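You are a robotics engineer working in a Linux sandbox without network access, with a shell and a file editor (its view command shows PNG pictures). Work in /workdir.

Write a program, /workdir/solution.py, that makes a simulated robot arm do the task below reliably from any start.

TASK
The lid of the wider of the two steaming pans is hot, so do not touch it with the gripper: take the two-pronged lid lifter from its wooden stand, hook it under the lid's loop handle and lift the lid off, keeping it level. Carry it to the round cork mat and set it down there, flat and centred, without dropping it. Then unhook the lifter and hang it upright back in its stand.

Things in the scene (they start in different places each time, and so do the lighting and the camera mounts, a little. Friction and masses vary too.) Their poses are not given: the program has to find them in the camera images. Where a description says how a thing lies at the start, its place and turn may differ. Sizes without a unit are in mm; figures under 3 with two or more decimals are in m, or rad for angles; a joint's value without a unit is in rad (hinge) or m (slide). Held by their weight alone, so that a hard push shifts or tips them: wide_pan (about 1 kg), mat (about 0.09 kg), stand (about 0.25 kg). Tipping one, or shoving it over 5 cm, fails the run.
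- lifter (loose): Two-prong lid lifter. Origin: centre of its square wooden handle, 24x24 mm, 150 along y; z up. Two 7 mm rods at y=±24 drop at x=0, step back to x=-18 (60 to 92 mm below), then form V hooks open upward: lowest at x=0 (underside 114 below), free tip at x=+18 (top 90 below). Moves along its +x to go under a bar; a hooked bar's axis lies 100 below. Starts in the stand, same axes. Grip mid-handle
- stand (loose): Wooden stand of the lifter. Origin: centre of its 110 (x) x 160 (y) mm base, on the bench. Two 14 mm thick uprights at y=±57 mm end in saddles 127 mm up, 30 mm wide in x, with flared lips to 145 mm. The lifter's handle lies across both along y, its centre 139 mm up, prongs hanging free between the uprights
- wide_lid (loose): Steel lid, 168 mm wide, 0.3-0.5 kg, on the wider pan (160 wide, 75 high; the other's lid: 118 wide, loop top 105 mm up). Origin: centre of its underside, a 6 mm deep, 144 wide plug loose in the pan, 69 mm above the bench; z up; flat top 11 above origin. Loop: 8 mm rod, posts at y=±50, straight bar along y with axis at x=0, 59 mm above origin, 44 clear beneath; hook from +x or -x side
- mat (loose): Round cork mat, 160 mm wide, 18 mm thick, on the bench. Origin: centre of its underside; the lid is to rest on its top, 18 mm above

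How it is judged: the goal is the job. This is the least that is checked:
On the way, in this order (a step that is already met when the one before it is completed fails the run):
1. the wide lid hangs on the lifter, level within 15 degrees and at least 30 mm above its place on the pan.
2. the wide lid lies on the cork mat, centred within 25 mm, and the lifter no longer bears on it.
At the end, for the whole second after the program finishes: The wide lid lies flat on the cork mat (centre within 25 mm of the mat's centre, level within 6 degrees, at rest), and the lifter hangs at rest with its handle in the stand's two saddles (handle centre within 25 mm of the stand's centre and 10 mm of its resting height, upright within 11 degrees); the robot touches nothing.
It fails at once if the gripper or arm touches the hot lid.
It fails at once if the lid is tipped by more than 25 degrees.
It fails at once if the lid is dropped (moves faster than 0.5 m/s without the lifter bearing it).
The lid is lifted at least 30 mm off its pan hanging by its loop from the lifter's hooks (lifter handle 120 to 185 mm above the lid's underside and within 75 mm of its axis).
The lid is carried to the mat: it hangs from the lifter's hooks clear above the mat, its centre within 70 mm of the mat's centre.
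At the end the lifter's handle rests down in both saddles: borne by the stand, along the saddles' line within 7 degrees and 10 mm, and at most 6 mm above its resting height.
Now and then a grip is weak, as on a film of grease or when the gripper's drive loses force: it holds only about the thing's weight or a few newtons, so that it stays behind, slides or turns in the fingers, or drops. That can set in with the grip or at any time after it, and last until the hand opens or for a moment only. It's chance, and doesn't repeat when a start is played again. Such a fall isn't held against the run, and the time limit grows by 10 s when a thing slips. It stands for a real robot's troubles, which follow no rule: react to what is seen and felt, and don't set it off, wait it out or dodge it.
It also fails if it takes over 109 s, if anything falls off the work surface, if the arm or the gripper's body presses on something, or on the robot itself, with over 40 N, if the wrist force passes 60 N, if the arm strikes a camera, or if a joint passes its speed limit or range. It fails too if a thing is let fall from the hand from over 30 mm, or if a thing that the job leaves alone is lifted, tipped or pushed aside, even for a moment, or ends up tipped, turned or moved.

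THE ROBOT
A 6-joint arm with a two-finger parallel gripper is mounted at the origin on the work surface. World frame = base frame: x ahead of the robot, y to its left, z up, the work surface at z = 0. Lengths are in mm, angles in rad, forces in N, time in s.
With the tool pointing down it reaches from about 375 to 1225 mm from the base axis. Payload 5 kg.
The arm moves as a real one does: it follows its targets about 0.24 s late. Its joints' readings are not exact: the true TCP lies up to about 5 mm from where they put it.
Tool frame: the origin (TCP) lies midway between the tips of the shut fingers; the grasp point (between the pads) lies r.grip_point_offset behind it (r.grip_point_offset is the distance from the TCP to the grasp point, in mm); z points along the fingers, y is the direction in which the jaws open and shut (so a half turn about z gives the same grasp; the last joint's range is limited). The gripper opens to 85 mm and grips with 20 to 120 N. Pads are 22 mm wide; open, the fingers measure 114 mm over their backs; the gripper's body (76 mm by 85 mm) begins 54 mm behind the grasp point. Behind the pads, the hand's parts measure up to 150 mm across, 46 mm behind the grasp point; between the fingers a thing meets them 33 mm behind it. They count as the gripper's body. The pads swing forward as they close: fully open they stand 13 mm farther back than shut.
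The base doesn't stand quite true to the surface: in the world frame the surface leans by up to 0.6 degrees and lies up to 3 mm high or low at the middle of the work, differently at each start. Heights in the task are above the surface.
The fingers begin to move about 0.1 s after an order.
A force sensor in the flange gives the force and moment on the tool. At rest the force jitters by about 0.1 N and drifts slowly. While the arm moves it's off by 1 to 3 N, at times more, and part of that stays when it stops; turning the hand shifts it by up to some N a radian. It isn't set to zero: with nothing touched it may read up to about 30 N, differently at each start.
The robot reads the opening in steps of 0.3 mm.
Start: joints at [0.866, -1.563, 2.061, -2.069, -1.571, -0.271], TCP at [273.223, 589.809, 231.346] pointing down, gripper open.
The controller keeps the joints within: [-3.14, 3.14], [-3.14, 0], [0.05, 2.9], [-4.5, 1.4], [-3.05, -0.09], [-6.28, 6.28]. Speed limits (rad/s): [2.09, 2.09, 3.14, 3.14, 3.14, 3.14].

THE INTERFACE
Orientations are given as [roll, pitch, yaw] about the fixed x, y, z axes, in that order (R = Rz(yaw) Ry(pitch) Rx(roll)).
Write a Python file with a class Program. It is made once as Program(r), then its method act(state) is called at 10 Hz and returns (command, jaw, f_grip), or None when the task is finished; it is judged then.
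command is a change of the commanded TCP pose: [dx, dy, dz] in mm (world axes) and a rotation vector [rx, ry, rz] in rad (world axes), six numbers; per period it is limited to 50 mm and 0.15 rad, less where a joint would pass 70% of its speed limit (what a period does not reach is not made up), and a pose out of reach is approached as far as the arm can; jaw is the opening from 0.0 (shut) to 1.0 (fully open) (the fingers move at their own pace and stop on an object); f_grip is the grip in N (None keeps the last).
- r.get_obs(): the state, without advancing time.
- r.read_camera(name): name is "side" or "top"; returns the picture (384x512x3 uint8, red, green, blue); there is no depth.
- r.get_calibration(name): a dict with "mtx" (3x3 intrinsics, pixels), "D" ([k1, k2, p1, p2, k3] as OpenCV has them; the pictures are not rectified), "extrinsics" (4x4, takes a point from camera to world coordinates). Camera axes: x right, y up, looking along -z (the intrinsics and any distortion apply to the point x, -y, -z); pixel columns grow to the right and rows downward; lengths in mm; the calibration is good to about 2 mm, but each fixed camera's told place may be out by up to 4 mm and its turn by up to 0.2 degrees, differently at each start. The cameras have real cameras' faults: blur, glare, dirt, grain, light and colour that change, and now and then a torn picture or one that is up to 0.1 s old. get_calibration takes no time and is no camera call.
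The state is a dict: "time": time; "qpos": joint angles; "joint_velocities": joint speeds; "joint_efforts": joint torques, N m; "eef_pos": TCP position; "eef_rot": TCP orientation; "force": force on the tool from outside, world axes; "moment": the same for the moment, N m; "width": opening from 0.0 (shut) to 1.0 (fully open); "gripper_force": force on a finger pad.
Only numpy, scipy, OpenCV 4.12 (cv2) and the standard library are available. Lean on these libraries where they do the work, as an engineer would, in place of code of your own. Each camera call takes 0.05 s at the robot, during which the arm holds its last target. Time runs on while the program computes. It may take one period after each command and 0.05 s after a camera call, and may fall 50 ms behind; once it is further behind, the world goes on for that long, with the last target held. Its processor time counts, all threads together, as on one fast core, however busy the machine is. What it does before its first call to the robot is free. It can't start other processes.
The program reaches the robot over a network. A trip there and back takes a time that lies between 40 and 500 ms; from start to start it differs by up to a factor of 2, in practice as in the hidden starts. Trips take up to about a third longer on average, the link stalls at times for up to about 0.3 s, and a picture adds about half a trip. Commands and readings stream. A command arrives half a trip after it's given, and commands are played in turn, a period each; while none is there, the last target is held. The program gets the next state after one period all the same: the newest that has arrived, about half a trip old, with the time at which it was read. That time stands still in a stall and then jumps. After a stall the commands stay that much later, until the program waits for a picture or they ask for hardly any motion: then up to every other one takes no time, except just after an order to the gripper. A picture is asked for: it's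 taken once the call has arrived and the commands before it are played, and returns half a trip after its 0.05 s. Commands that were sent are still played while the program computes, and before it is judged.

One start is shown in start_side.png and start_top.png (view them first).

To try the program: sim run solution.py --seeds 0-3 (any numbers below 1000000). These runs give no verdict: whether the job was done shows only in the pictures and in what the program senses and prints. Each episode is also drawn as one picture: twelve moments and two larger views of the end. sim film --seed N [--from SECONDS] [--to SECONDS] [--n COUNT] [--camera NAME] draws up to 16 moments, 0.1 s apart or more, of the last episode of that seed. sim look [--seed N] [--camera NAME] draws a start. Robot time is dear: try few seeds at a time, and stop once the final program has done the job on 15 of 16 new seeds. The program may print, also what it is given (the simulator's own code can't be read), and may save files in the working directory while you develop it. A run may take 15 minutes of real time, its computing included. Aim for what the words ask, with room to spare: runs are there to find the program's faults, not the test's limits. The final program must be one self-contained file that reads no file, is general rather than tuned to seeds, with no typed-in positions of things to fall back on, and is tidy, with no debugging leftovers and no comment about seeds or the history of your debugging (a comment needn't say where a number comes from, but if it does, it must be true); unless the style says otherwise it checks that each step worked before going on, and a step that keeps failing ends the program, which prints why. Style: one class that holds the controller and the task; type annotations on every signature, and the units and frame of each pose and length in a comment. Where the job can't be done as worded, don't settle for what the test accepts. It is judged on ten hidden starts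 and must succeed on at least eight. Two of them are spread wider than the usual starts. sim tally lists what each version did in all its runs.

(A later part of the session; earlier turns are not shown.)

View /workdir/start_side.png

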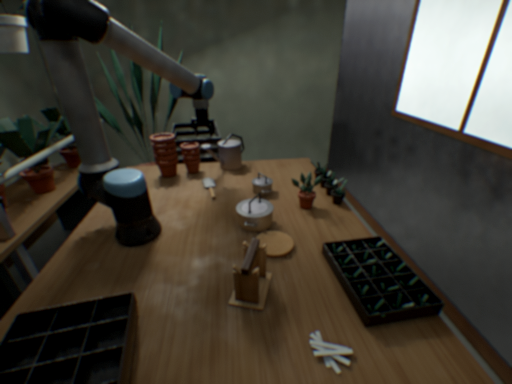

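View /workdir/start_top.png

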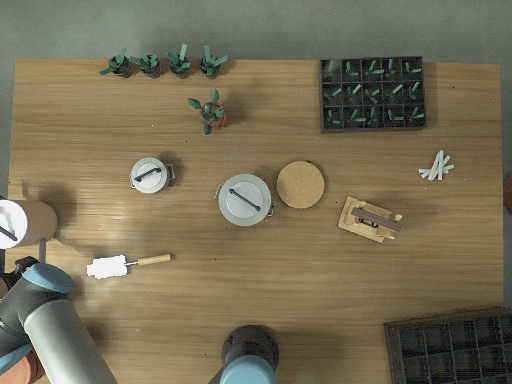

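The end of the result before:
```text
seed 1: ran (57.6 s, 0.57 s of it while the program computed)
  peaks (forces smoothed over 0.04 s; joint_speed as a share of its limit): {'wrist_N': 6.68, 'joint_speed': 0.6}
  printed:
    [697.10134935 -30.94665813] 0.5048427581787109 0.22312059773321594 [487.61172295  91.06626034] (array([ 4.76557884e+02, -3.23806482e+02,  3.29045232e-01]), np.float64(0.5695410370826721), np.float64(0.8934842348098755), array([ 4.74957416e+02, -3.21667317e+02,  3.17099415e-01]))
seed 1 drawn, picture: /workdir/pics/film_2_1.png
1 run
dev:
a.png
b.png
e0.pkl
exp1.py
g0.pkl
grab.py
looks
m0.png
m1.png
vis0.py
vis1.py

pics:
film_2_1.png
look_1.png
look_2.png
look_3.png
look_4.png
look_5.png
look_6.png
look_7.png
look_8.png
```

View /workdir/pics/film_2_1.png

```bash
cd /workdir; python3 -c "import matplotlib; print(matplotlib.__version__)"; cat > dev/show.py <<'E'
import pickle,sys,numpy as np,cv2
sys.path.insert(0,'dev'); from vis1 import V
d=pickle.load(open(sys.argv[1],'rb')); v=V(d['cal']); np.set_printoptions(precision=2,suppress=True,linewidth=200)
for c in('top','side'):
    ims=[]
    for p in d['pics'][1:]:
        u=v.project(c,p['st']['eef_pos']-[0,0,30]).astype(int); h=50
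        im=cv2.resize(cv2.getRectSubPix(p[c][...,::-1].copy(),(2*h,2*h),tuple(map(float,u))),None,fx=4,fy=4,interpolation=cv2.INTER_CUBIC)
        cv2.putText(im,p['tag'],(5,20),0,.7,(0,255,255),2); ims.append(im)
    while len(ims)%4: ims.append(ims[0]*0)
    cv2.imwrite(f'dev/{c}.png',np.vstack([np.hstack(ims[i:i+4]) for i in range(0,len(ims),4)]))
f0=d['log'][0]['force'];m0=d['log'][0]['moment']
for l in d['log'][::2]: print('%.2f'%l['time'],l['tag'],l['eef_pos'],l['cmd']-l['eef_pos'],l['force']-f0,l['moment']-m0,'%.1f %.0f'%(l['width']*85,l['gripper_force']))
E
python3 dev/show.py dev/e0.pkl
```

View /workdir/dev/top.png

View /workdir/dev/side.png

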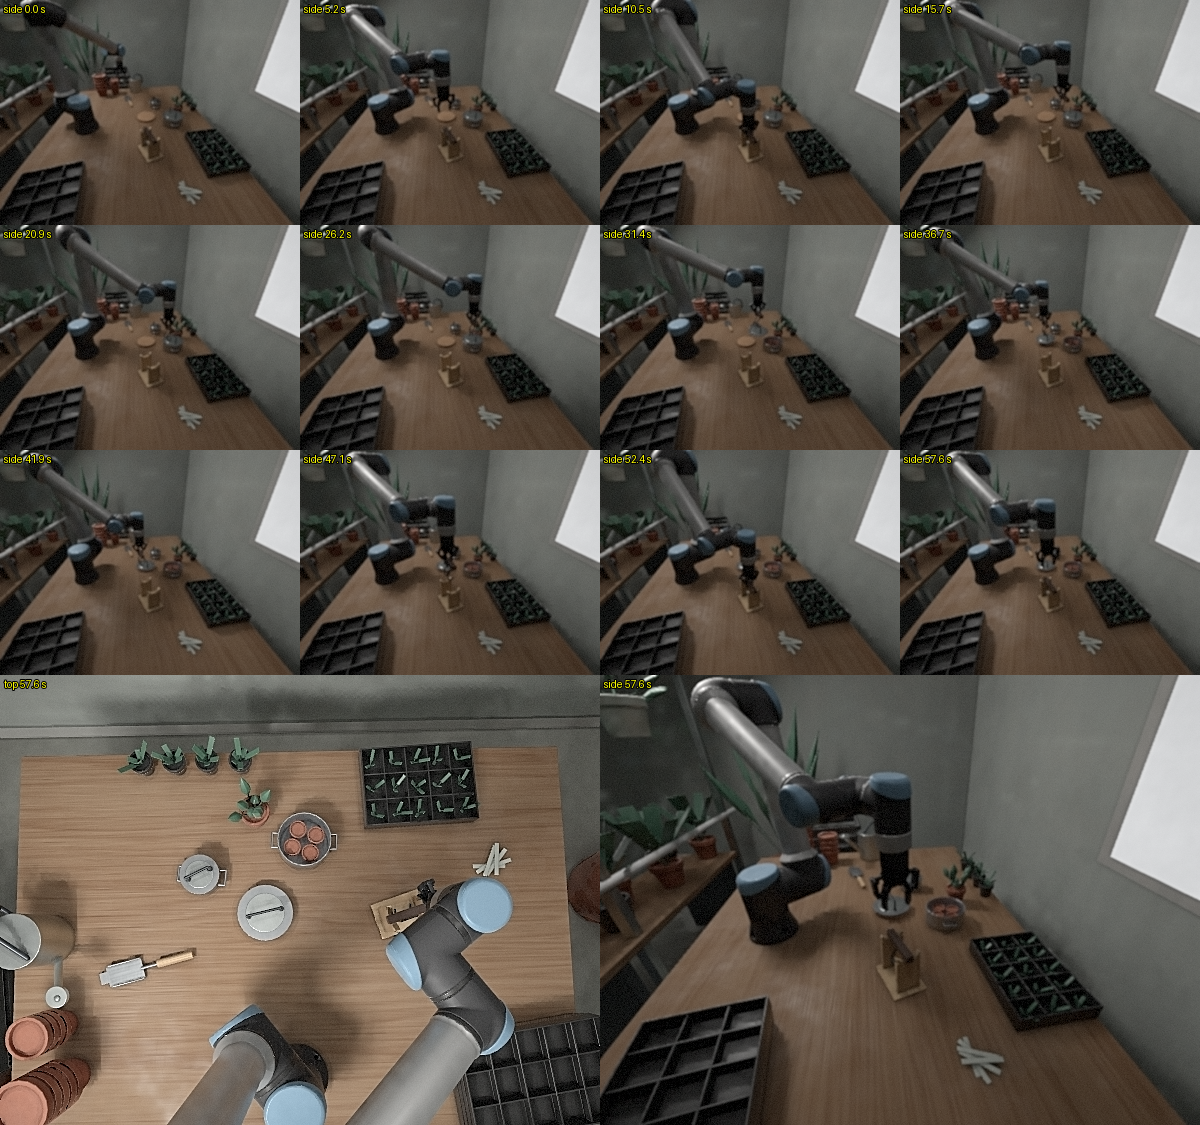

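```text
0.00  [273.22 589.81 231.34] [0. 0. 0.] [0. 0. 0.] [0. 0. 0.] 85.0 0
1.77  [273.22 589.81 231.35] [ 0.    0.   12.98] [ 0.17  0.08 -0.01] [-0.01 -0.    0.  ] 85.0 0
1.98  [273.16 589.73 234.47] [ 0.06  0.08 41.2 ] [ 0.32  0.89 -0.33] [-0.01 -0.    0.01] 64.7 0
2.17  [273.25 589.83 250.9 ] [-0.03 -0.02 56.12] [ 1.1   1.46 -1.48] [-0.03  0.01  0.  ] 59.5 0
2.38  [273.49 590.12 279.39] [-0.27 -0.31 40.61] [0.4  1.43 0.42] [ 0.   -0.01  0.01] 59.5 0
2.58  [273.52 590.17 305.24] [  1.93 -10.34  13.88] [ 0.25  1.52 -0.08] [ 0.   -0.    0.01] 59.5 0
2.76  [273.8  588.15 315.96] [  8.21 -37.84   0.58] [-0.05  0.68  0.56] [0.04 0.02 0.  ] 59.5 0
2.97  [276.88 574.27 317.93] [ 15.76 -71.7   -5.57] [-0.61  1.49  0.49] [0.08 0.01 0.01] 59.5 0
3.17  [284.56 541.85 316.  ] [  22.3  -103.19   -9.23] [0.66 1.   0.53] [0.09 0.01 0.  ] 59.5 0
3.38  [296.32 492.76 312.26] [  27.74 -131.36  -12.26] [ 0.41  1.05 -0.64] [0.08 0.   0.  ] 59.5 0
3.58  [311.88 427.85 307.08] [  31.59 -153.68  -14.72] [ 0.83  2.2  -0.72] [ 0.07 -0.01  0.01] 59.5 0
3.77  [330.43 350.01 300.56] [  33.83 -169.26  -16.38] [ 1.83  2.49 -0.19] [ 0.04 -0.01  0.01] 59.5 0
3.96  [349.16 270.54 293.48] [  36.36 -185.28  -17.66] [ 0.08  2.36 -2.5 ] [ 0.03 -0.02  0.02] 59.5 0
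4.17  [371.36 175.05 284.5 ] [  34.94 -183.21  -16.86] [1.51 2.97 0.11] [ 0.02 -0.04  0.02] 59.5 0
4.37  [392.62  82.03 275.74] [  33.11 -177.44  -15.74] [3.39 2.29 2.94] [ 0.01 -0.03  0.02] 59.5 0
4.56  [411.87  -5.33 268.09] [  31.05 -167.33  -14.85] [3.54 3.05 1.07] [-0.02 -0.04  0.02] 59.5 0
4.78  [431.35 -98.03 260.41] [  25.79 -138.53  -12.78] [3.4  3.38 0.52] [-0.03 -0.05  0.02] 59.5 0
4.97  [ 446.69 -173.68  254.1 ] [  21.08 -110.63  -10.64] [2.39 3.71 1.06] [-0.04 -0.06  0.02] 59.5 0
5.17  [ 458.7  -233.75  248.79] [ 15.64 -80.07  -7.91] [2.95 4.28 0.43] [-0.05 -0.06  0.02] 59.5 0
5.38  [ 468.36 -282.18  244.22] [  8.19 -41.63  -4.22] [ 2.81  4.25 -1.22] [-0.07 -0.06  0.01] 59.5 0
5.57  [ 473.72 -309.21  241.52] [  2.84 -14.6   -1.52] [4.62 5.16 0.78] [-0.07 -0.07  0.02] 59.5 0
5.78  [ 475.93 -320.6   240.33] [ 0.63 -3.21 -0.33] [2.94 5.26 0.16] [-0.01 -0.06  0.02] 59.5 0
5.97  [ 476.43 -323.14  240.06] [ 0.13 -0.66 -0.06] [1.75 5.69 0.13] [ 0.02 -0.04  0.03] 59.5 0
6.17  [ 476.53 -323.67  240.  ] [ 0.03 -0.14 -0.  ] [2.17 5.62 0.02] [ 0.02 -0.03  0.02] 59.5 0
6.93 above [ 476.56 -323.8   239.99] [-0.   -0.   -6.17] [ 2.01  6.   -0.08] [ 0.03 -0.04  0.03] 59.5 0
7.13 above [ 476.6  -323.86  238.4 ] [ -0.05   0.05 -21.88] [2.19 5.5  1.23] [ 0.03 -0.04  0.02] 59.5 0
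7.33 above [ 476.66 -323.93  230.12] [ -0.1    0.13 -38.6 ] [2.58 4.76 1.09] [ 0.03 -0.05  0.02] 59.5 0
7.53 above [ 476.75 -324.04  212.42] [ -0.19   0.23 -48.65] [2.15 4.66 0.44] [ 0.04 -0.04  0.02] 59.5 0
7.72 above [ 476.82 -324.13  188.11] [ -0.26   0.32 -49.34] [3.83 4.7  0.99] [ 0.04 -0.05  0.01] 59.5 0
7.93 above [ 476.81 -324.12  160.69] [ -0.26   0.31 -39.21] [3.44 4.42 0.96] [ 0.03 -0.05  0.01] 59.5 0
8.13 above [ 476.72 -324.03  137.78] [ -0.16   0.22 -22.48] [3.83 5.85 0.2 ] [ 0.04 -0.05  0.  ] 59.5 0
8.33 above [ 476.57 -323.85  122.75] [-0.01  0.04 -7.45] [ 3.52  4.93 -0.  ] [ 0.03 -0.05  0.01] 59.5 0
8.53 above [ 476.54 -323.78  117.11] [ 0.02 -0.03 -1.81] [ 2.88  5.54 -0.05] [ 0.02 -0.06  0.02] 59.5 0
8.72 above [ 476.55 -323.8   115.67] [ 0.01 -0.01 -0.37] [2.88 5.41 0.25] [ 0.03 -0.04  0.03] 59.5 0
8.93 above [ 476.56 -323.8   115.36] [-0.   -0.01 -0.06] [2.48 5.34 0.53] [ 0.04 -0.04  0.03] 59.5 0
9.70 pregrip [ 476.56 -323.81  115.3 ] [-0. -0.  0.] [2.57 5.41 0.69] [ 0.03 -0.04  0.02] 59.5 0
9.90 pregrip [ 476.56 -323.81  115.3 ] [ 0.    0.01 -0.  ] [2.6  5.21 0.64] [ 0.03 -0.04  0.03] 37.6 0
10.10 pregrip [ 476.77 -324.06  115.61] [-0.21  0.25 -0.31] [3.28 5.36 4.47] [ 0.01 -0.1   0.02] 22.7 98
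10.30 pregrip [ 476.76 -324.06  115.61] [-0.2   0.25 -0.31] [3.41 5.27 4.72] [ 0.01 -0.09  0.03] 22.7 98
10.49 pregrip [ 476.76 -324.06  115.61] [-0.21  0.26 -0.31] [3.29 5.25 4.58] [ 0.01 -0.1   0.02] 22.7 98
10.70 pregrip [ 476.76 -324.06  115.61] [-0.2   0.26 -0.31] [3.58 5.25 4.89] [ 0.01 -0.09  0.02] 22.7 98
11.43 grip [ 476.76 -324.06  115.61] [-0.2   0.25  1.06] [3.91 5.39 4.64] [ 0.01 -0.09  0.02] 22.7 98
11.63 grip [ 476.63 -323.9   115.71] [-0.07  0.09 11.64] [ 3.09  5.09 -1.15] [-0.01 -0.07  0.02] 22.7 98
11.83 grip [ 476.39 -323.61  119.7 ] [ 0.17 -0.2  27.59] [ 3.01  4.29 -1.97] [ 0.04 -0.05  0.02] 22.7 98
12.03 grip [ 476.43 -323.67  131.52] [ 0.13 -0.14 42.25] [ 3.98  4.58 -2.82] [ 0.04 -0.04  0.02] 22.7 98
12.23 grip [ 476.56 -323.82  152.84] [-0.    0.02 50.39] [ 2.3   6.35 -2.26] [ 0.05 -0.04  0.02] 22.7 98
12.43 grip [ 476.69 -323.97  177.97] [-0.13  0.16 53.72] [ 2.8   5.03 -1.18] [ 0.05 -0.03  0.02] 22.7 98
12.62 grip [ 476.75 -324.04  205.73] [-0.19  0.24 49.56] [ 3.25  5.54 -2.76] [ 0.03 -0.04  0.01] 22.7 98
12.83 grip [ 476.74 -324.05  233.64] [-0.18  0.24 37.22] [ 4.37  4.8  -2.31] [ 0.03 -0.05 -0.01] 22.7 98
13.03 grip [ 476.68 -323.96  255.5 ] [-0.13  0.16 20.8 ] [ 2.97  5.29 -1.4 ] [ 0.04 -0.04  0.02] 22.7 98
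13.23 grip [ 476.6  -323.85  269.32] [-0.05  0.05  6.98] [ 3.68  5.6  -2.03] [ 0.03 -0.03  0.01] 22.7 98
13.43 grip [ 476.52 -323.75  274.43] [ 0.04 -0.06  1.87] [ 3.59  4.98 -2.48] [ 0.04 -0.04  0.01] 22.7 98
13.63 grip [ 476.48 -323.7   275.76] [ 0.08 -0.1   0.54] [ 3.22  5.06 -2.74] [ 0.04 -0.04  0.01] 22.7 98
13.82 grip [ 476.46 -323.68  276.  ] [ 0.1  -0.12  0.3 ] [ 3.5   5.75 -3.21] [ 0.03 -0.04  0.01] 22.7 98
14.55 lifted [ 476.46 -323.68  276.06] [ 6.82 10.64  0.24] [ 3.31  5.68 -3.06] [ 0.02 -0.04  0.01] 22.7 98
14.77 lifted [ 478.46 -320.53  276.05] [23.97 38.16  0.25] [ 2.31  4.46 -3.01] [-0.08  0.03  0.04] 22.7 98
14.95 lifted [ 487.55 -306.37  276.05] [43.54 69.88  0.25] [ 2.52  3.63 -2.99] [-0.04  0.01  0.01] 22.7 98
15.17 lifted [ 508.98 -273.03  276.07] [55.91 90.68  0.23] [ 2.69  3.65 -2.65] [-0.07  0.02  0.01] 22.7 98
15.37 lifted [ 537.78 -228.12  276.11] [60.9  99.89  0.19] [ 3.32  3.41 -1.77] [ 0.   -0.01  0.02] 22.7 98
15.53 lifted [ 565.14 -184.97  276.16] [ 62.2  102.63   0.14] [ 2.52  5.32 -2.53] [ 0.02 -0.04  0.01] 22.7 98
15.75 lifted [ 600.08 -128.96  276.25] [46.41 77.29  0.05] [ 2.9   6.12 -3.69] [ 0.08 -0.06  0.02] 22.7 98
15.96 lifted [627.71 -83.72 276.26] [25.51 42.82  0.04] [ 2.95  5.09 -1.67] [ 0.13 -0.1   0.03] 22.7 98
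16.17 lifted [645.02 -54.72 276.16] [ 8.2  13.81  0.14] [ 2.95  6.51 -1.72] [ 0.17 -0.11  0.03] 22.7 98
16.37 lifted [651.2  -44.07 276.06] [2.02 3.17 0.24] [ 2.68  3.74 -2.34] [ 0.08 -0.07  0.02] 22.7 98
16.55 lifted [652.62 -41.61 276.04] [0.6  0.7  0.26] [ 2.35  4.71 -2.41] [ 0.04 -0.04  0.03] 22.7 98
16.77 lifted [652.98 -40.99 276.04] [0.24 0.08 0.26] [ 2.15  4.2  -1.97] [ 0.04 -0.03  0.03] 22.7 98
17.52 overlid [653.07 -40.85 276.05] [ 0.15 -0.05 -3.41] [ 2.34  4.26 -2.02] [ 0.03 -0.04  0.03] 22.7 98
17.70 overlid [653.1  -40.86 275.24] [  0.12  -0.04 -13.  ] [ 2.51  5.11 -2.6 ] [ 0.03 -0.03  0.03] 22.7 98
17.91 overlid [653.14 -40.86 269.86] [  0.08  -0.04 -23.19] [ 2.86  4.45 -2.  ] [ 0.03 -0.04  0.03] 22.7 98
18.12 overlid [653.18 -40.89 258.32] [  0.03  -0.01 -30.02] [ 4.2   3.41 -1.38] [ 0.03 -0.04  0.  ] 22.7 98
18.32 overlid [653.22 -40.9  242.63] [ -0.   -0.  -32.7] [ 3.11  4.3  -2.26] [ 0.02 -0.03  0.02] 22.7 98
18.51 overlid [653.21 -40.91 225.5 ] [  0.01   0.   -31.14] [ 2.19  4.73 -2.24] [ 0.02 -0.03  0.02] 22.7 98
18.72 overlid [653.16 -40.88 207.61] [  0.05  -0.02 -23.66] [ 3.12  3.05 -2.82] [ 0.01 -0.04  0.01] 22.7 98
18.92 overlid [653.1  -40.87 193.58] [  0.12  -0.04 -13.28] [ 3.07  4.02 -1.81] [ 0.05 -0.04  0.02] 22.7 98
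19.12 overlid [653.01 -40.84 184.5 ] [ 0.2  -0.07 -4.2 ] [ 2.53  4.29 -2.76] [ 0.03 -0.04  0.02] 22.7 98
19.32 overlid [653.01 -40.84 181.07] [ 0.21 -0.07 -0.77] [ 3.82  4.45 -2.45] [ 0.02 -0.04  0.01] 22.7 98
19.52 overlid [653.03 -40.84 180.27] [ 0.19 -0.06  0.03] [ 3.51  3.76 -2.34] [ 0.02 -0.03  0.  ] 22.7 98
19.71 overlid [653.04 -40.84 180.11] [ 0.18 -0.07  0.19] [ 3.12  3.84 -2.32] [ 0.02 -0.03  0.01] 22.7 98
20.47 down [653.04 -40.85 180.06] [2.07 0.37 0.24] [ 3.02  3.65 -2.47] [ 0.02 -0.03  0.01] 22.7 98
20.66 down [653.54 -40.73 180.07] [6.94 1.47 0.23] [ 2.97  2.8  -2.08] [ 0.03 -0.01  0.01] 22.7 98
20.87 down [656.45 -40.07 180.08] [11.92  2.6   0.22] [ 2.5   3.59 -3.23] [ 0.   -0.01  0.02] 22.7 98
21.07 down [662.19 -38.78 180.09] [15.27  3.38  0.21] [ 2.53  3.62 -1.96] [ 0.02 -0.02  0.02] 22.7 98
21.27 down [670.05 -37.01 180.1 ] [16.08  3.57  0.2 ] [ 2.58  5.4  -2.9 ] [ 0.03 -0.02  0.03] 22.7 98
21.47 down [678.75 -35.04 180.09] [14.16  3.14  0.21] [ 2.18  4.4  -2.12] [ 0.03 -0.04  0.03] 22.7 98
21.66 down [686.42 -33.31 180.09] [10.2   2.25  0.21] [ 2.48  4.43 -2.16] [ 0.03 -0.04  0.03] 22.7 98
21.87 down [692.67 -31.88 180.08] [4.43 0.93 0.22] [ 2.38  4.11 -1.76] [ 0.03 -0.06  0.02] 22.7 98
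22.07 down [695.78 -31.17 180.06] [1.32 0.22 0.24] [ 3.64  4.43 -2.51] [ 0.03 -0.04  0.01] 22.7 98
22.27 down [696.67 -30.95 180.06] [0.43 0.   0.24] [ 3.18  4.04 -2.5 ] [ 0.02 -0.04  0.02] 22.7 98
22.47 down [696.87 -30.9  180.06] [ 0.23 -0.04  0.24] [ 2.56  4.31 -2.03] [ 0.03 -0.04  0.02] 22.7 98
23.23 in [696.92 -30.89 180.06] [ 0.18 -0.06  0.33] [ 2.93  4.37 -2.1 ] [ 0.03 -0.03  0.02] 22.7 98
23.41 in [696.93 -30.89 180.07] [ 0.18 -0.05  1.06] [ 2.7   4.25 -2.02] [ 0.03 -0.03  0.02] 22.7 98
23.62 in [696.92 -30.89 180.35] [ 0.18 -0.05  2.23] [ 2.86  4.52 -1.96] [ 0.04 -0.03  0.02] 22.7 98
23.82 in [696.91 -30.89 181.17] [ 0.19 -0.06  3.52] [ 3.09  4.1  -1.97] [ 0.04 -0.03  0.01] 22.7 98
24.02 in [696.92 -30.88 182.74] [ 0.19 -0.06  4.64] [ 3.    4.97 -2.95] [ 0.02 -0.03  0.02] 22.7 98
24.23 in [696.92 -30.9  184.9 ] [ 0.18 -0.05  5.65] [ 2.58  4.81 -2.41] [ 0.03 -0.03  0.02] 22.7 98
24.43 in [696.92 -30.89 187.64] [ 0.18 -0.06  6.46] [ 2.95  4.41 -2.94] [ 0.03 -0.03  0.02] 22.7 98
24.62 in [696.93 -30.89 190.84] [ 0.17 -0.05  7.05] [ 3.15  4.78 -3.12] [ 0.02 -0.04  0.01] 22.7 98
24.82 in [696.94 -30.89 194.23] [ 0.16 -0.06  7.54] [ 2.84  4.38 -2.8 ] [ 0.01 -0.03  0.01] 22.7 98
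25.02 in [696.93 -30.91 198.15] [ 0.17 -0.04  7.48] [ 3.63  4.33 -2.41] [ 0.02 -0.03  0.  ] 22.7 98
25.21 in [696.93 -30.88 201.66] [ 0.17 -0.07  7.65] [ 3.43  4.93 -2.34] [ 0.09 -0.19  0.02] 22.7 98
25.43 in [696.67 -30.82 205.43] [ 0.44 -0.13  7.26] [ 2.46  4.42 -6.13] [ 0.05 -0.02  0.02] 22.7 98
25.62 in [696.66 -30.81 208.89] [ 0.44 -0.13  6.75] [ 3.2   4.37 -6.85] [ 0.05 -0.02  0.01] 22.7 98
25.82 in [696.67 -30.82 212.32] [ 0.44 -0.13  5.72] [ 2.95  4.89 -6.19] [ 0.05 -0.03  0.02] 22.7 98
26.02 in [696.67 -30.8  215.08] [ 0.43 -0.14  4.75] [ 3.18  3.95 -6.53] [ 0.05 -0.01  0.01] 22.7 98
26.23 in [696.68 -30.81 217.51] [ 0.42 -0.13  3.42] [ 3.12  4.94 -6.91] [ 0.04 -0.01  0.02] 22.7 98
26.43 in [696.67 -30.82 219.18] [ 0.43 -0.13  2.12] [ 2.98  3.99 -6.68] [ 0.04 -0.02  0.02] 22.7 98
26.61 in [696.67 -30.82 220.12] [ 0.43 -0.13  1.18] [ 2.95  4.15 -7.07] [ 0.05 -0.01  0.02] 22.7 98
26.81 in [696.67 -30.8  220.52] [ 0.43 -0.15  0.78] [ 3.24  3.72 -6.16] [ 0.05 -0.02  0.02] 22.7 98
27.02 in [696.67 -30.8  220.62] [ 0.44 -0.14  0.68] [ 2.96  4.1  -6.5 ] [ 0.04 -0.01  0.01] 22.7 98
27.22 in [696.66 -30.81 220.64] [ 0.44 -0.13  0.66] [ 3.22  3.7  -6.66] [ 0.04 -0.02  0.01] 22.7 98
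27.98 up1 [696.66 -30.81 220.66] [ 0.44 -0.14  5.91] [ 3.14  3.77 -6.57] [ 0.05 -0.02  0.02] 22.7 98
28.18 up1 [696.61 -30.8  221.98] [ 0.49 -0.15 17.92] [ 3.42  4.13 -7.21] [ 0.04 -0.02  0.01] 22.7 98
28.35 up1 [696.62 -30.8  227.72] [ 0.48 -0.14 27.33] [ 3.83  3.93 -6.52] [ 0.06 -0.02  0.01] 22.7 98
28.57 up1 [696.72 -30.84 241.33] [ 0.38 -0.11 23.61] [ 3.09  3.95 -6.08] [ 0.05 -0.02  0.02] 22.7 98
28.78 up1 [696.8  -30.84 254.75] [ 0.3  -0.1  11.55] [ 4.26  4.26 -4.99] [ 0.07 -0.02  0.  ] 22.7 98
28.98 up1 [696.8  -30.84 262.44] [ 0.3  -0.1   3.86] [ 3.51  4.62 -5.77] [ 0.05 -0.02  0.01] 22.7 98
29.18 up1 [696.73 -30.83 264.93] [ 0.37 -0.12  1.37] [ 3.21  5.12 -6.48] [ 0.04 -0.01  0.  ] 22.7 98
29.38 up1 [696.7  -30.82 265.49] [ 0.4  -0.13  0.81] [ 2.98  4.7  -6.38] [ 0.05 -0.01  0.01] 22.7 98
30.12 up2 [696.69 -30.82 265.62] [-0.88  0.63  0.68] [ 3.16  4.77 -6.27] [ 0.06 -0.02  0.02] 22.7 98
30.32 up2 [696.47 -30.7  265.62] [-10.79   6.4    0.68] [ 2.65  4.7  -6.45] [ 0.03 -0.05  0.03] 22.7 98
30.52 up2 [692.62 -28.47 265.62] [-26.2   15.39   0.68] [ 3.88  4.09 -6.34] [ 0.01 -0.11  0.01] 22.7 98
30.73 up2 [680.22 -21.23 265.61] [-40.31  23.59   0.69] [ 3.86  4.71 -6.39] [ 0.01 -0.1   0.  ] 22.7 98
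30.93 up2 [660.5   -9.64 265.83] [-51.76  30.16   0.47] [ 4.06  3.64 -6.48] [ 0.01 -0.09  0.01] 22.7 98
31.11 up2 [636.7    4.3  265.98] [-60.73  35.31   0.32] [ 3.7   4.58 -6.54] [ 0.04 -0.07  0.02] 22.7 98
31.32 up2 [603.69  23.64 266.15] [-58.89  34.11   0.15] [ 2.65  5.05 -6.48] [ 0.03 -0.03  0.01] 22.7 98
31.52 up2 [571.82  42.25 266.21] [-53.53  30.95   0.09] [ 3.18  5.25 -6.95] [0.07 0.01 0.02] 22.7 98
31.71 up2 [544.25  58.31 266.16] [-45.22  26.11   0.14] [ 1.95  4.04 -6.53] [0.08 0.04 0.02] 22.7 98
31.92 up2 [517.8   73.61 266.05] [-28.9   16.7    0.25] [ 3.64  4.76 -7.08] [ 0.08  0.06 -0.  ] 22.7 98
32.12 up2 [499.78  83.99 265.91] [-12.17   7.08   0.39] [ 2.99  4.32 -7.2 ] [0.1  0.08 0.  ] 22.7 98
32.32 up2 [490.6   89.23 265.78] [-2.99  1.84  0.52] [ 2.12  4.59 -6.  ] [0.11 0.07 0.01] 22.7 98
32.52 up2 [487.94  90.73 265.73] [-0.32  0.34  0.57] [ 2.36  4.61 -5.74] [0.08 0.01 0.03] 22.7 98
32.72 up2 [487.34  91.07 265.72] [0.27 0.   0.58] [ 2.35  4.37 -5.51] [ 0.07 -0.01  0.02] 22.7 98
33.48 overmat [487.19  91.14 265.71] [ 0.42 -0.08 -0.44] [ 2.44  3.73 -5.82] [ 0.06 -0.01  0.02] 22.7 98
33.67 overmat [487.2   91.15 265.59] [ 0.41 -0.08 -8.37] [ 2.49  4.11 -6.08] [ 0.05 -0.02  0.02] 22.7 98
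33.88 overmat [487.27  91.14 262.75] [  0.35  -0.07 -20.2 ] [ 2.58  4.19 -5.44] [ 0.05 -0.02  0.02] 22.7 98
34.06 overmat [487.32  91.12 254.86] [  0.29  -0.06 -31.09] [ 3.46  4.43 -5.33] [ 0.06 -0.02  0.  ] 22.7 98
34.27 overmat [487.38  91.12 239.28] [  0.23  -0.05 -35.16] [ 2.05  3.76 -4.85] [ 0.07 -0.02  0.02] 22.7 98
34.47 overmat [487.41  91.11 221.86] [  0.2   -0.05 -34.84] [ 2.62  3.7  -6.2 ] [ 0.05 -0.01  0.01] 22.7 98
34.67 overmat [487.36  91.11 202.38] [  0.25  -0.05 -26.97] [ 2.46  3.67 -6.  ] [ 0.06 -0.01  0.01] 22.7 98
34.88 overmat [487.26  91.13 186.47] [  0.36  -0.07 -15.17] [ 3.78  3.82 -6.64] [ 0.07 -0.02  0.  ] 22.7 98
35.08 overmat [487.14  91.15 176.1 ] [ 0.48 -0.09 -4.8 ] [ 2.84  4.48 -6.37] [ 0.07 -0.02  0.01] 22.7 98
35.27 overmat [487.1   91.16 171.99] [ 0.51 -0.09 -0.69] [ 2.68  4.46 -6.09] [ 0.05 -0.01  0.02] 22.7 98
35.47 overmat [487.13  91.16 171.06] [ 0.49 -0.09  0.24] [ 1.93  4.02 -5.67] [ 0.05 -0.01  0.02] 22.7 98
35.67 overmat [487.13  91.16 170.84] [ 0.48 -0.09  0.46] [ 2.12  4.18 -5.89] [ 0.06 -0.01  0.03] 22.7 98
36.42 nearmat [487.14  91.16 170.79] [ 0.48 -0.09 -0.05] [ 2.35  4.32 -5.61] [ 0.07 -0.01  0.02] 22.7 98
36.62 nearmat [487.14  91.16 170.66] [ 0.48 -0.09 -1.59] [ 2.2   4.2  -5.92] [ 0.06 -0.01  0.02] 22.7 98
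36.83 nearmat [487.15  91.15 169.81] [ 0.46 -0.08 -3.43] [ 2.28  3.62 -5.67] [ 0.06 -0.02  0.02] 22.7 98
37.03 nearmat [487.14  91.15 168.01] [ 0.47 -0.08 -5.17] [ 3.01  3.51 -5.45] [ 0.06 -0.02  0.02] 22.7 98
37.23 nearmat [487.15  91.15 165.37] [ 0.46 -0.09 -6.76] [ 3.05  4.17 -5.86] [ 0.05 -0.01  0.02] 22.7 98
37.42 nearmat [487.15  91.16 161.81] [ 0.46 -0.09 -7.87] [ 3.42  5.1  -5.94] [ 0.06 -0.02  0.02] 22.7 98
37.62 nearmat [487.15  91.15 157.8 ] [ 0.46 -0.09 -8.72] [ 3.44  4.77 -5.92] [ 0.05 -0.02  0.01] 22.7 98
37.83 nearmat [487.23  91.14 153.06] [ 0.38 -0.07 -8.78] [ 2.71  4.77 -1.56] [ 0.04 -0.04  0.02] 22.7 98
38.03 nearmat [487.44  91.1  148.28] [ 0.17 -0.03 -8.48] [ 2.82  4.48 -1.99] [ 0.04 -0.04  0.01] 22.7 99
38.23 nearmat [487.44  91.1  143.77] [ 0.17 -0.03 -7.88] [ 4.17  4.46 -2.67] [ 0.03 -0.04  0.  ] 22.7 99
38.42 nearmat [487.44  91.09 139.4 ] [ 0.18 -0.03 -6.65] [ 3.52  3.78 -2.34] [ 0.03 -0.04  0.  ] 22.7 99
38.63 nearmat [487.42  91.1  135.46] [ 0.19 -0.04 -4.89] [ 3.65  4.54 -2.07] [ 0.04 -0.03  0.  ] 22.7 99
38.82 nearmat [487.41  91.1  132.69] [ 0.2  -0.03 -3.25] [ 3.12  4.5  -1.42] [ 0.05 -0.03  0.01] 22.7 99
39.02 nearmat [487.42  91.1  130.59] [ 0.19 -0.03 -1.29] [ 2.72  4.32 -1.83] [ 0.04 -0.04  0.02] 22.7 99
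39.23 nearmat [487.41  91.09 129.49] [ 0.2  -0.02 -0.19] [ 3.18  4.79 -1.31] [ 0.04 -0.04  0.02] 22.7 99
39.42 nearmat [487.42  91.1  129.2 ] [ 0.19 -0.03  0.1 ] [ 2.68  4.67 -1.69] [ 0.04 -0.04  0.02] 22.7 99
39.63 nearmat [487.42  91.1  129.13] [ 0.19 -0.04  0.17] [ 3.23  4.83 -1.71] [ 0.04 -0.03  0.02] 22.7 99
40.40 set [487.42  91.1  129.12] [-0.29 -0.14  0.18] [ 2.72  4.46 -1.64] [ 0.04 -0.03  0.02] 22.7 99
40.61 set [487.33  91.05 129.13] [-3.91 -0.93  0.17] [ 3.03  4.66 -1.64] [ 0.04 -0.04  0.02] 22.7 99
40.81 set [485.91  90.74 129.13] [-9.27 -2.17  0.17] [ 3.25  4.93 -2.2 ] [ 0.03 -0.05  0.01] 22.7 99
41.01 set [481.71  89.78 129.14] [-13.75  -3.17   0.16] [ 3.69  5.08 -2.26] [ 0.02 -0.06  0.02] 22.7 99
41.20 set [475.2   88.29 129.16] [-16.31  -3.74   0.14] [ 3.48  4.14 -1.79] [ 0.04 -0.05  0.01] 22.7 99
41.40 set [466.8   86.39 129.18] [-15.81  -3.63   0.12] [ 1.94  4.34 -1.61] [ 0.04 -0.04  0.02] 22.7 99
41.61 set [457.84  84.36 129.18] [-12.22  -2.82   0.12] [ 3.18  4.09 -2.24] [ 0.03 -0.03  0.01] 22.7 99
41.81 set [450.57  82.73 129.16] [-6.84 -1.62  0.14] [ 2.72  3.73 -1.82] [ 0.02 -0.02  0.01] 22.7 99
42.00 set [446.01  81.71 129.14] [-2.29 -0.6   0.16] [ 3.44  5.24 -1.56] [ 0.03 -0.01  0.01] 22.7 99
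42.19 set [444.15  81.29 129.13] [-0.43 -0.18  0.17] [ 3.    4.04 -1.64] [ 0.03 -0.02  0.01] 22.7 99
42.40 set [443.66  81.18 129.12] [ 0.07 -0.07  0.18] [ 2.77  4.31 -1.82] [ 0.04 -0.03  0.01] 22.7 99
42.61 set [443.56  81.16 129.12] [ 0.16 -0.05  0.18] [ 2.67  4.56 -1.91] [ 0.03 -0.03  0.02] 22.7 99
43.34 out [443.54  81.15 129.13] [ 0.18 -0.04  5.77] [ 2.71  4.74 -2.21] [ 0.03 -0.04  0.02] 22.7 99
43.56 out [443.49  81.16 130.59] [ 0.24 -0.05 20.24] [ 2.89  4.54 -3.02] [ 0.02 -0.05  0.01] 22.7 99
43.76 out [443.51  81.15 138.6 ] [ 0.22 -0.05 36.07] [ 2.93  3.99 -2.42] [ 0.01 -0.04  0.01] 22.7 99
43.96 out [443.67  81.12 154.67] [ 0.05 -0.01 48.13] [ 3.12  4.9  -1.95] [ 0.03 -0.04  0.01] 22.7 99
44.15 out [443.91  81.07 176.89] [-0.19  0.04 54.04] [ 3.26  4.65 -3.01] [ 0.03 -0.03  0.01] 22.7 99
44.35 out [444.09  81.03 203.97] [-0.36  0.08 50.81] [ 2.41  4.87 -2.68] [ 0.03 -0.03  0.03] 22.7 99
44.55 out [444.1   81.04 230.87] [-0.37  0.07 39.84] [ 3.88  4.17 -1.98] [ 0.01 -0.04  0.01] 22.7 99
44.76 out [443.99  81.06 254.3 ] [-0.27  0.05 22.  ] [ 2.56  4.05 -2.8 ] [ 0.02 -0.03  0.03] 22.7 99
44.95 out [443.84  81.09 268.36] [  0.78 -10.95   7.94] [ 3.36  4.08 -1.97] [ 0.04 -0.03  0.01] 22.7 99
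45.15 out [443.87  78.83 274.29] [  3.32 -40.41   2.01] [ 2.45  4.5  -1.74] [ 0.11 -0.02  0.02] 22.7 99
45.36 out [445.23  63.25 275.72] [  5.93 -73.86   0.58] [ 3.16  6.39 -1.96] [ 0.15 -0.02  0.02] 22.7 99
45.56 out [448.45  30.23 276.02] [   7.66 -101.88    0.28] [ 3.39  4.54 -1.32] [ 0.14 -0.03  0.02] 22.7 99
45.75 out [452.97 -16.32 276.09] [   8.53 -121.75    0.21] [ 3.18  3.77 -1.64] [ 0.12 -0.03  0.01] 22.7 99
45.96 out [458.7  -78.38 276.22] [   8.04 -124.3     0.08] [ 3.36  5.25 -2.9 ] [ 0.07 -0.03  0.02] 22.7 99
46.16 out [ 464.15 -142.81  276.4 ] [   7.11 -115.66   -0.1 ] [ 3.18  4.4  -1.5 ] [ 0.03 -0.03  0.02] 22.7 99
46.36 out [ 468.9  -205.03  276.54] [  5.68 -94.38  -0.24] [ 3.06  5.57 -3.59] [-0.02 -0.04  0.02] 22.7 99
46.56 out [ 472.57 -258.28  276.51] [  3.76 -62.77  -0.21] [ 1.98  4.53 -1.51] [-0.06 -0.04  0.02] 22.7 99
46.75 out [ 474.92 -295.43  276.33] [  1.63 -28.38  -1.51] [ 3.15  3.21 -1.84] [-0.07 -0.05  0.02] 22.7 99
46.96 out [ 476.1  -316.36  276.  ] [  0.46  -7.45 -12.59] [ 2.31  5.58 -1.79] [-0.05 -0.03  0.02] 22.7 99
47.16 out [ 476.44 -322.19  271.85] [  0.12  -1.62 -29.3 ] [ 2.73  5.48 -2.08] [ 0.02 -0.03  0.04] 22.7 99
47.35 out [ 476.57 -323.49  260.  ] [ -0.01  -0.31 -44.15] [ 2.64  4.1  -0.52] [ 0.04 -0.04  0.01] 22.7 99
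47.56 out [ 476.65 -323.86  238.41] [ -0.09   0.05 -50.46] [ 4.91  5.15 -1.78] [ 0.04 -0.04  0.01] 22.7 99
47.76 out [ 476.71 -323.99  212.56] [ -0.16   0.18 -48.92] [ 2.9   5.68 -0.78] [ 0.05 -0.04  0.02] 22.7 99
47.96 out [ 476.68 -323.97  186.  ] [ -0.13   0.16 -38.87] [ 3.65  4.87 -2.13] [ 0.04 -0.04  0.02] 22.7 99
48.16 out [ 476.6  -323.86  163.41] [ -0.04   0.06 -22.11] [ 3.    3.96 -2.29] [ 0.05 -0.03  0.02] 22.7 99
48.35 out [ 476.46 -323.68  149.02] [ 0.1  -0.12 -7.72] [ 3.1   4.67 -2.73] [ 0.04 -0.04  0.02] 22.7 99
48.56 out [ 476.41 -323.64  142.81] [ 0.14 -0.17 -1.51] [ 3.42  4.89 -2.08] [ 0.04 -0.04  0.02] 22.7 99
48.76 out [ 476.43 -323.64  141.45] [ 0.13 -0.16 -0.15] [ 2.9   5.44 -2.18] [ 0.05 -0.04  0.03] 22.7 99
48.95 out [ 476.43 -323.65  141.17] [ 0.12 -0.15  0.13] [ 2.87  4.9  -1.66] [ 0.04 -0.03  0.02] 22.7 99
49.72 prehang [ 476.43 -323.65  141.1 ] [ 0.12 -0.16 -0.75] [ 3.21  4.92 -1.38] [ 0.05 -0.05  0.02] 22.7 99
49.92 prehang [ 476.44 -323.65  140.82] [ 0.12 -0.15 -3.18] [ 2.86  4.73 -1.09] [ 0.06 -0.04  0.01] 22.7 99
50.12 prehang [ 476.45 -323.67  139.49] [ 0.11 -0.14 -5.91] [ 2.53  4.66 -1.54] [ 0.06 -0.03  0.03] 22.7 99
50.32 prehang [ 476.45 -323.67  136.69] [ 0.1  -0.14 -7.89] [ 2.54  5.42 -1.65] [ 0.06 -0.03  0.03] 22.7 99
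50.52 prehang [ 476.45 -323.67  132.57] [ 0.1  -0.14 -8.55] [ 3.17  4.68 -0.68] [ 0.07 -0.03  0.02] 22.7 99
50.73 prehang [ 476.45 -323.67  127.95] [ 0.11 -0.14 -7.99] [ 2.81  4.41 -0.93] [ 0.06 -0.04  0.02] 22.7 99
50.92 prehang [ 476.44 -323.66  123.41] [ 0.12 -0.14 -6.16] [ 3.78  5.35 -1.69] [ 0.05 -0.05  0.01] 22.7 99
51.12 prehang [ 476.43 -323.65  119.8 ] [ 0.13 -0.16 -3.5 ] [ 3.11  5.47 -2.72] [ 0.04 -0.04  0.02] 22.7 99
51.32 prehang [ 476.43 -323.64  117.34] [ 0.13 -0.17 -1.04] [ 3.17  5.11 -1.79] [ 0.04 -0.04  0.01] 22.7 99
51.52 prehang [ 476.43 -323.65  116.4 ] [ 0.12 -0.16 -0.1 ] [ 2.53  5.04 -2.14] [ 0.03 -0.03  0.02] 22.7 99
51.73 prehang [ 476.43 -323.65  116.17] [ 0.13 -0.16  0.13] [ 2.87  5.48 -2.22] [ 0.04 -0.04  0.02] 22.7 99
51.92 prehang [ 476.43 -323.65  116.12] [ 0.13 -0.15  0.18] [ 2.86  5.37 -1.96] [ 0.03 -0.04  0.01] 22.7 99
52.67 hang [ 476.44 -323.66  116.11] [ 0.12 -0.15  0.19] [ 2.9   5.1  -1.86] [ 0.03 -0.04  0.02] 22.7 99
52.86 hang [ 476.55 -323.8   116.28] [ 0.01 -0.01  0.02] [2.82 5.05 0.33] [ 0.03 -0.05  0.02] 42.0 0
53.07 hang [ 476.56 -323.81  116.31] [-0.    0.01 -0.01] [ 2.83  5.03 -0.02] [ 0.03 -0.04  0.03] 59.5 0
53.27 hang [ 476.55 -323.81  116.3 ] [ 0. -0.  0.] [2.91 5.29 0.15] [ 0.02 -0.05  0.02] 59.5 0
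53.48 hang [ 476.55 -323.82  116.3 ] [0.   0.01 5.47] [2.69 5.25 0.14] [ 0.03 -0.05  0.03] 59.5 0
53.67 hang [ 476.52 -323.76  117.39] [ 0.04 -0.04 19.96] [ 2.43  5.46 -0.15] [ 0.03 -0.04  0.03] 59.5 0
53.88 hang [ 476.52 -323.78  125.07] [ 0.03 -0.03 35.58] [ 2.73  4.1  -0.27] [ 0.02 -0.04  0.03] 59.5 0
54.07 hang [ 476.6  -323.88  140.27] [-0.04  0.07 47.88] [ 3.28  5.04 -0.27] [ 0.03 -0.04  0.01] 59.5 0
54.27 hang [ 476.72 -324.02  162.99] [-0.17  0.21 52.66] [ 3.21  6.19 -0.12] [ 0.03 -0.05  0.01] 59.5 0
54.46 hang [ 476.82 -324.13  188.37] [-0.26  0.33 50.59] [ 3.33  5.52 -0.52] [ 0.02 -0.05  0.02] 59.5 0
54.67 hang [ 476.85 -324.16  216.85] [-0.29  0.36 37.68] [ 3.25  5.05 -0.22] [ 0.01 -0.05  0.01] 59.5 0
54.88 hang [ 476.78 -324.09  238.7 ] [-0.22  0.28 21.3 ] [3.27 5.22 0.32] [ 0.02 -0.04  0.01] 59.5 0
55.06 hang [ 476.72 -324.    252.04] [-0.16  0.19  7.96] [2.3  5.43 0.44] [ 0.03 -0.04  0.02] 59.5 0
55.27 hang [ 476.62 -323.88  258.37] [-0.06  0.07  1.63] [3.19 5.9  0.18] [ 0.02 -0.04  0.02] 59.5 0
55.48 hang [ 476.58 -323.84  259.67] [-0.02  0.03  0.33] [ 3.17  5.47 -0.18] [ 0.02 -0.05  0.01] 59.5 0
55.67 hang [ 476.56 -323.81  259.93] [-0.    0.    0.07] [3.19 5.5  0.04] [ 0.03 -0.05  0.01] 59.5 0
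Traceback (most recent call last):
  File "<string>", line 1, in <module>
    import matplotlib; print(matplotlib.__version__)
    ^^^^^^^^^^^^^^^^^
ModuleNotFoundError: No module named 'matplotlib'
```

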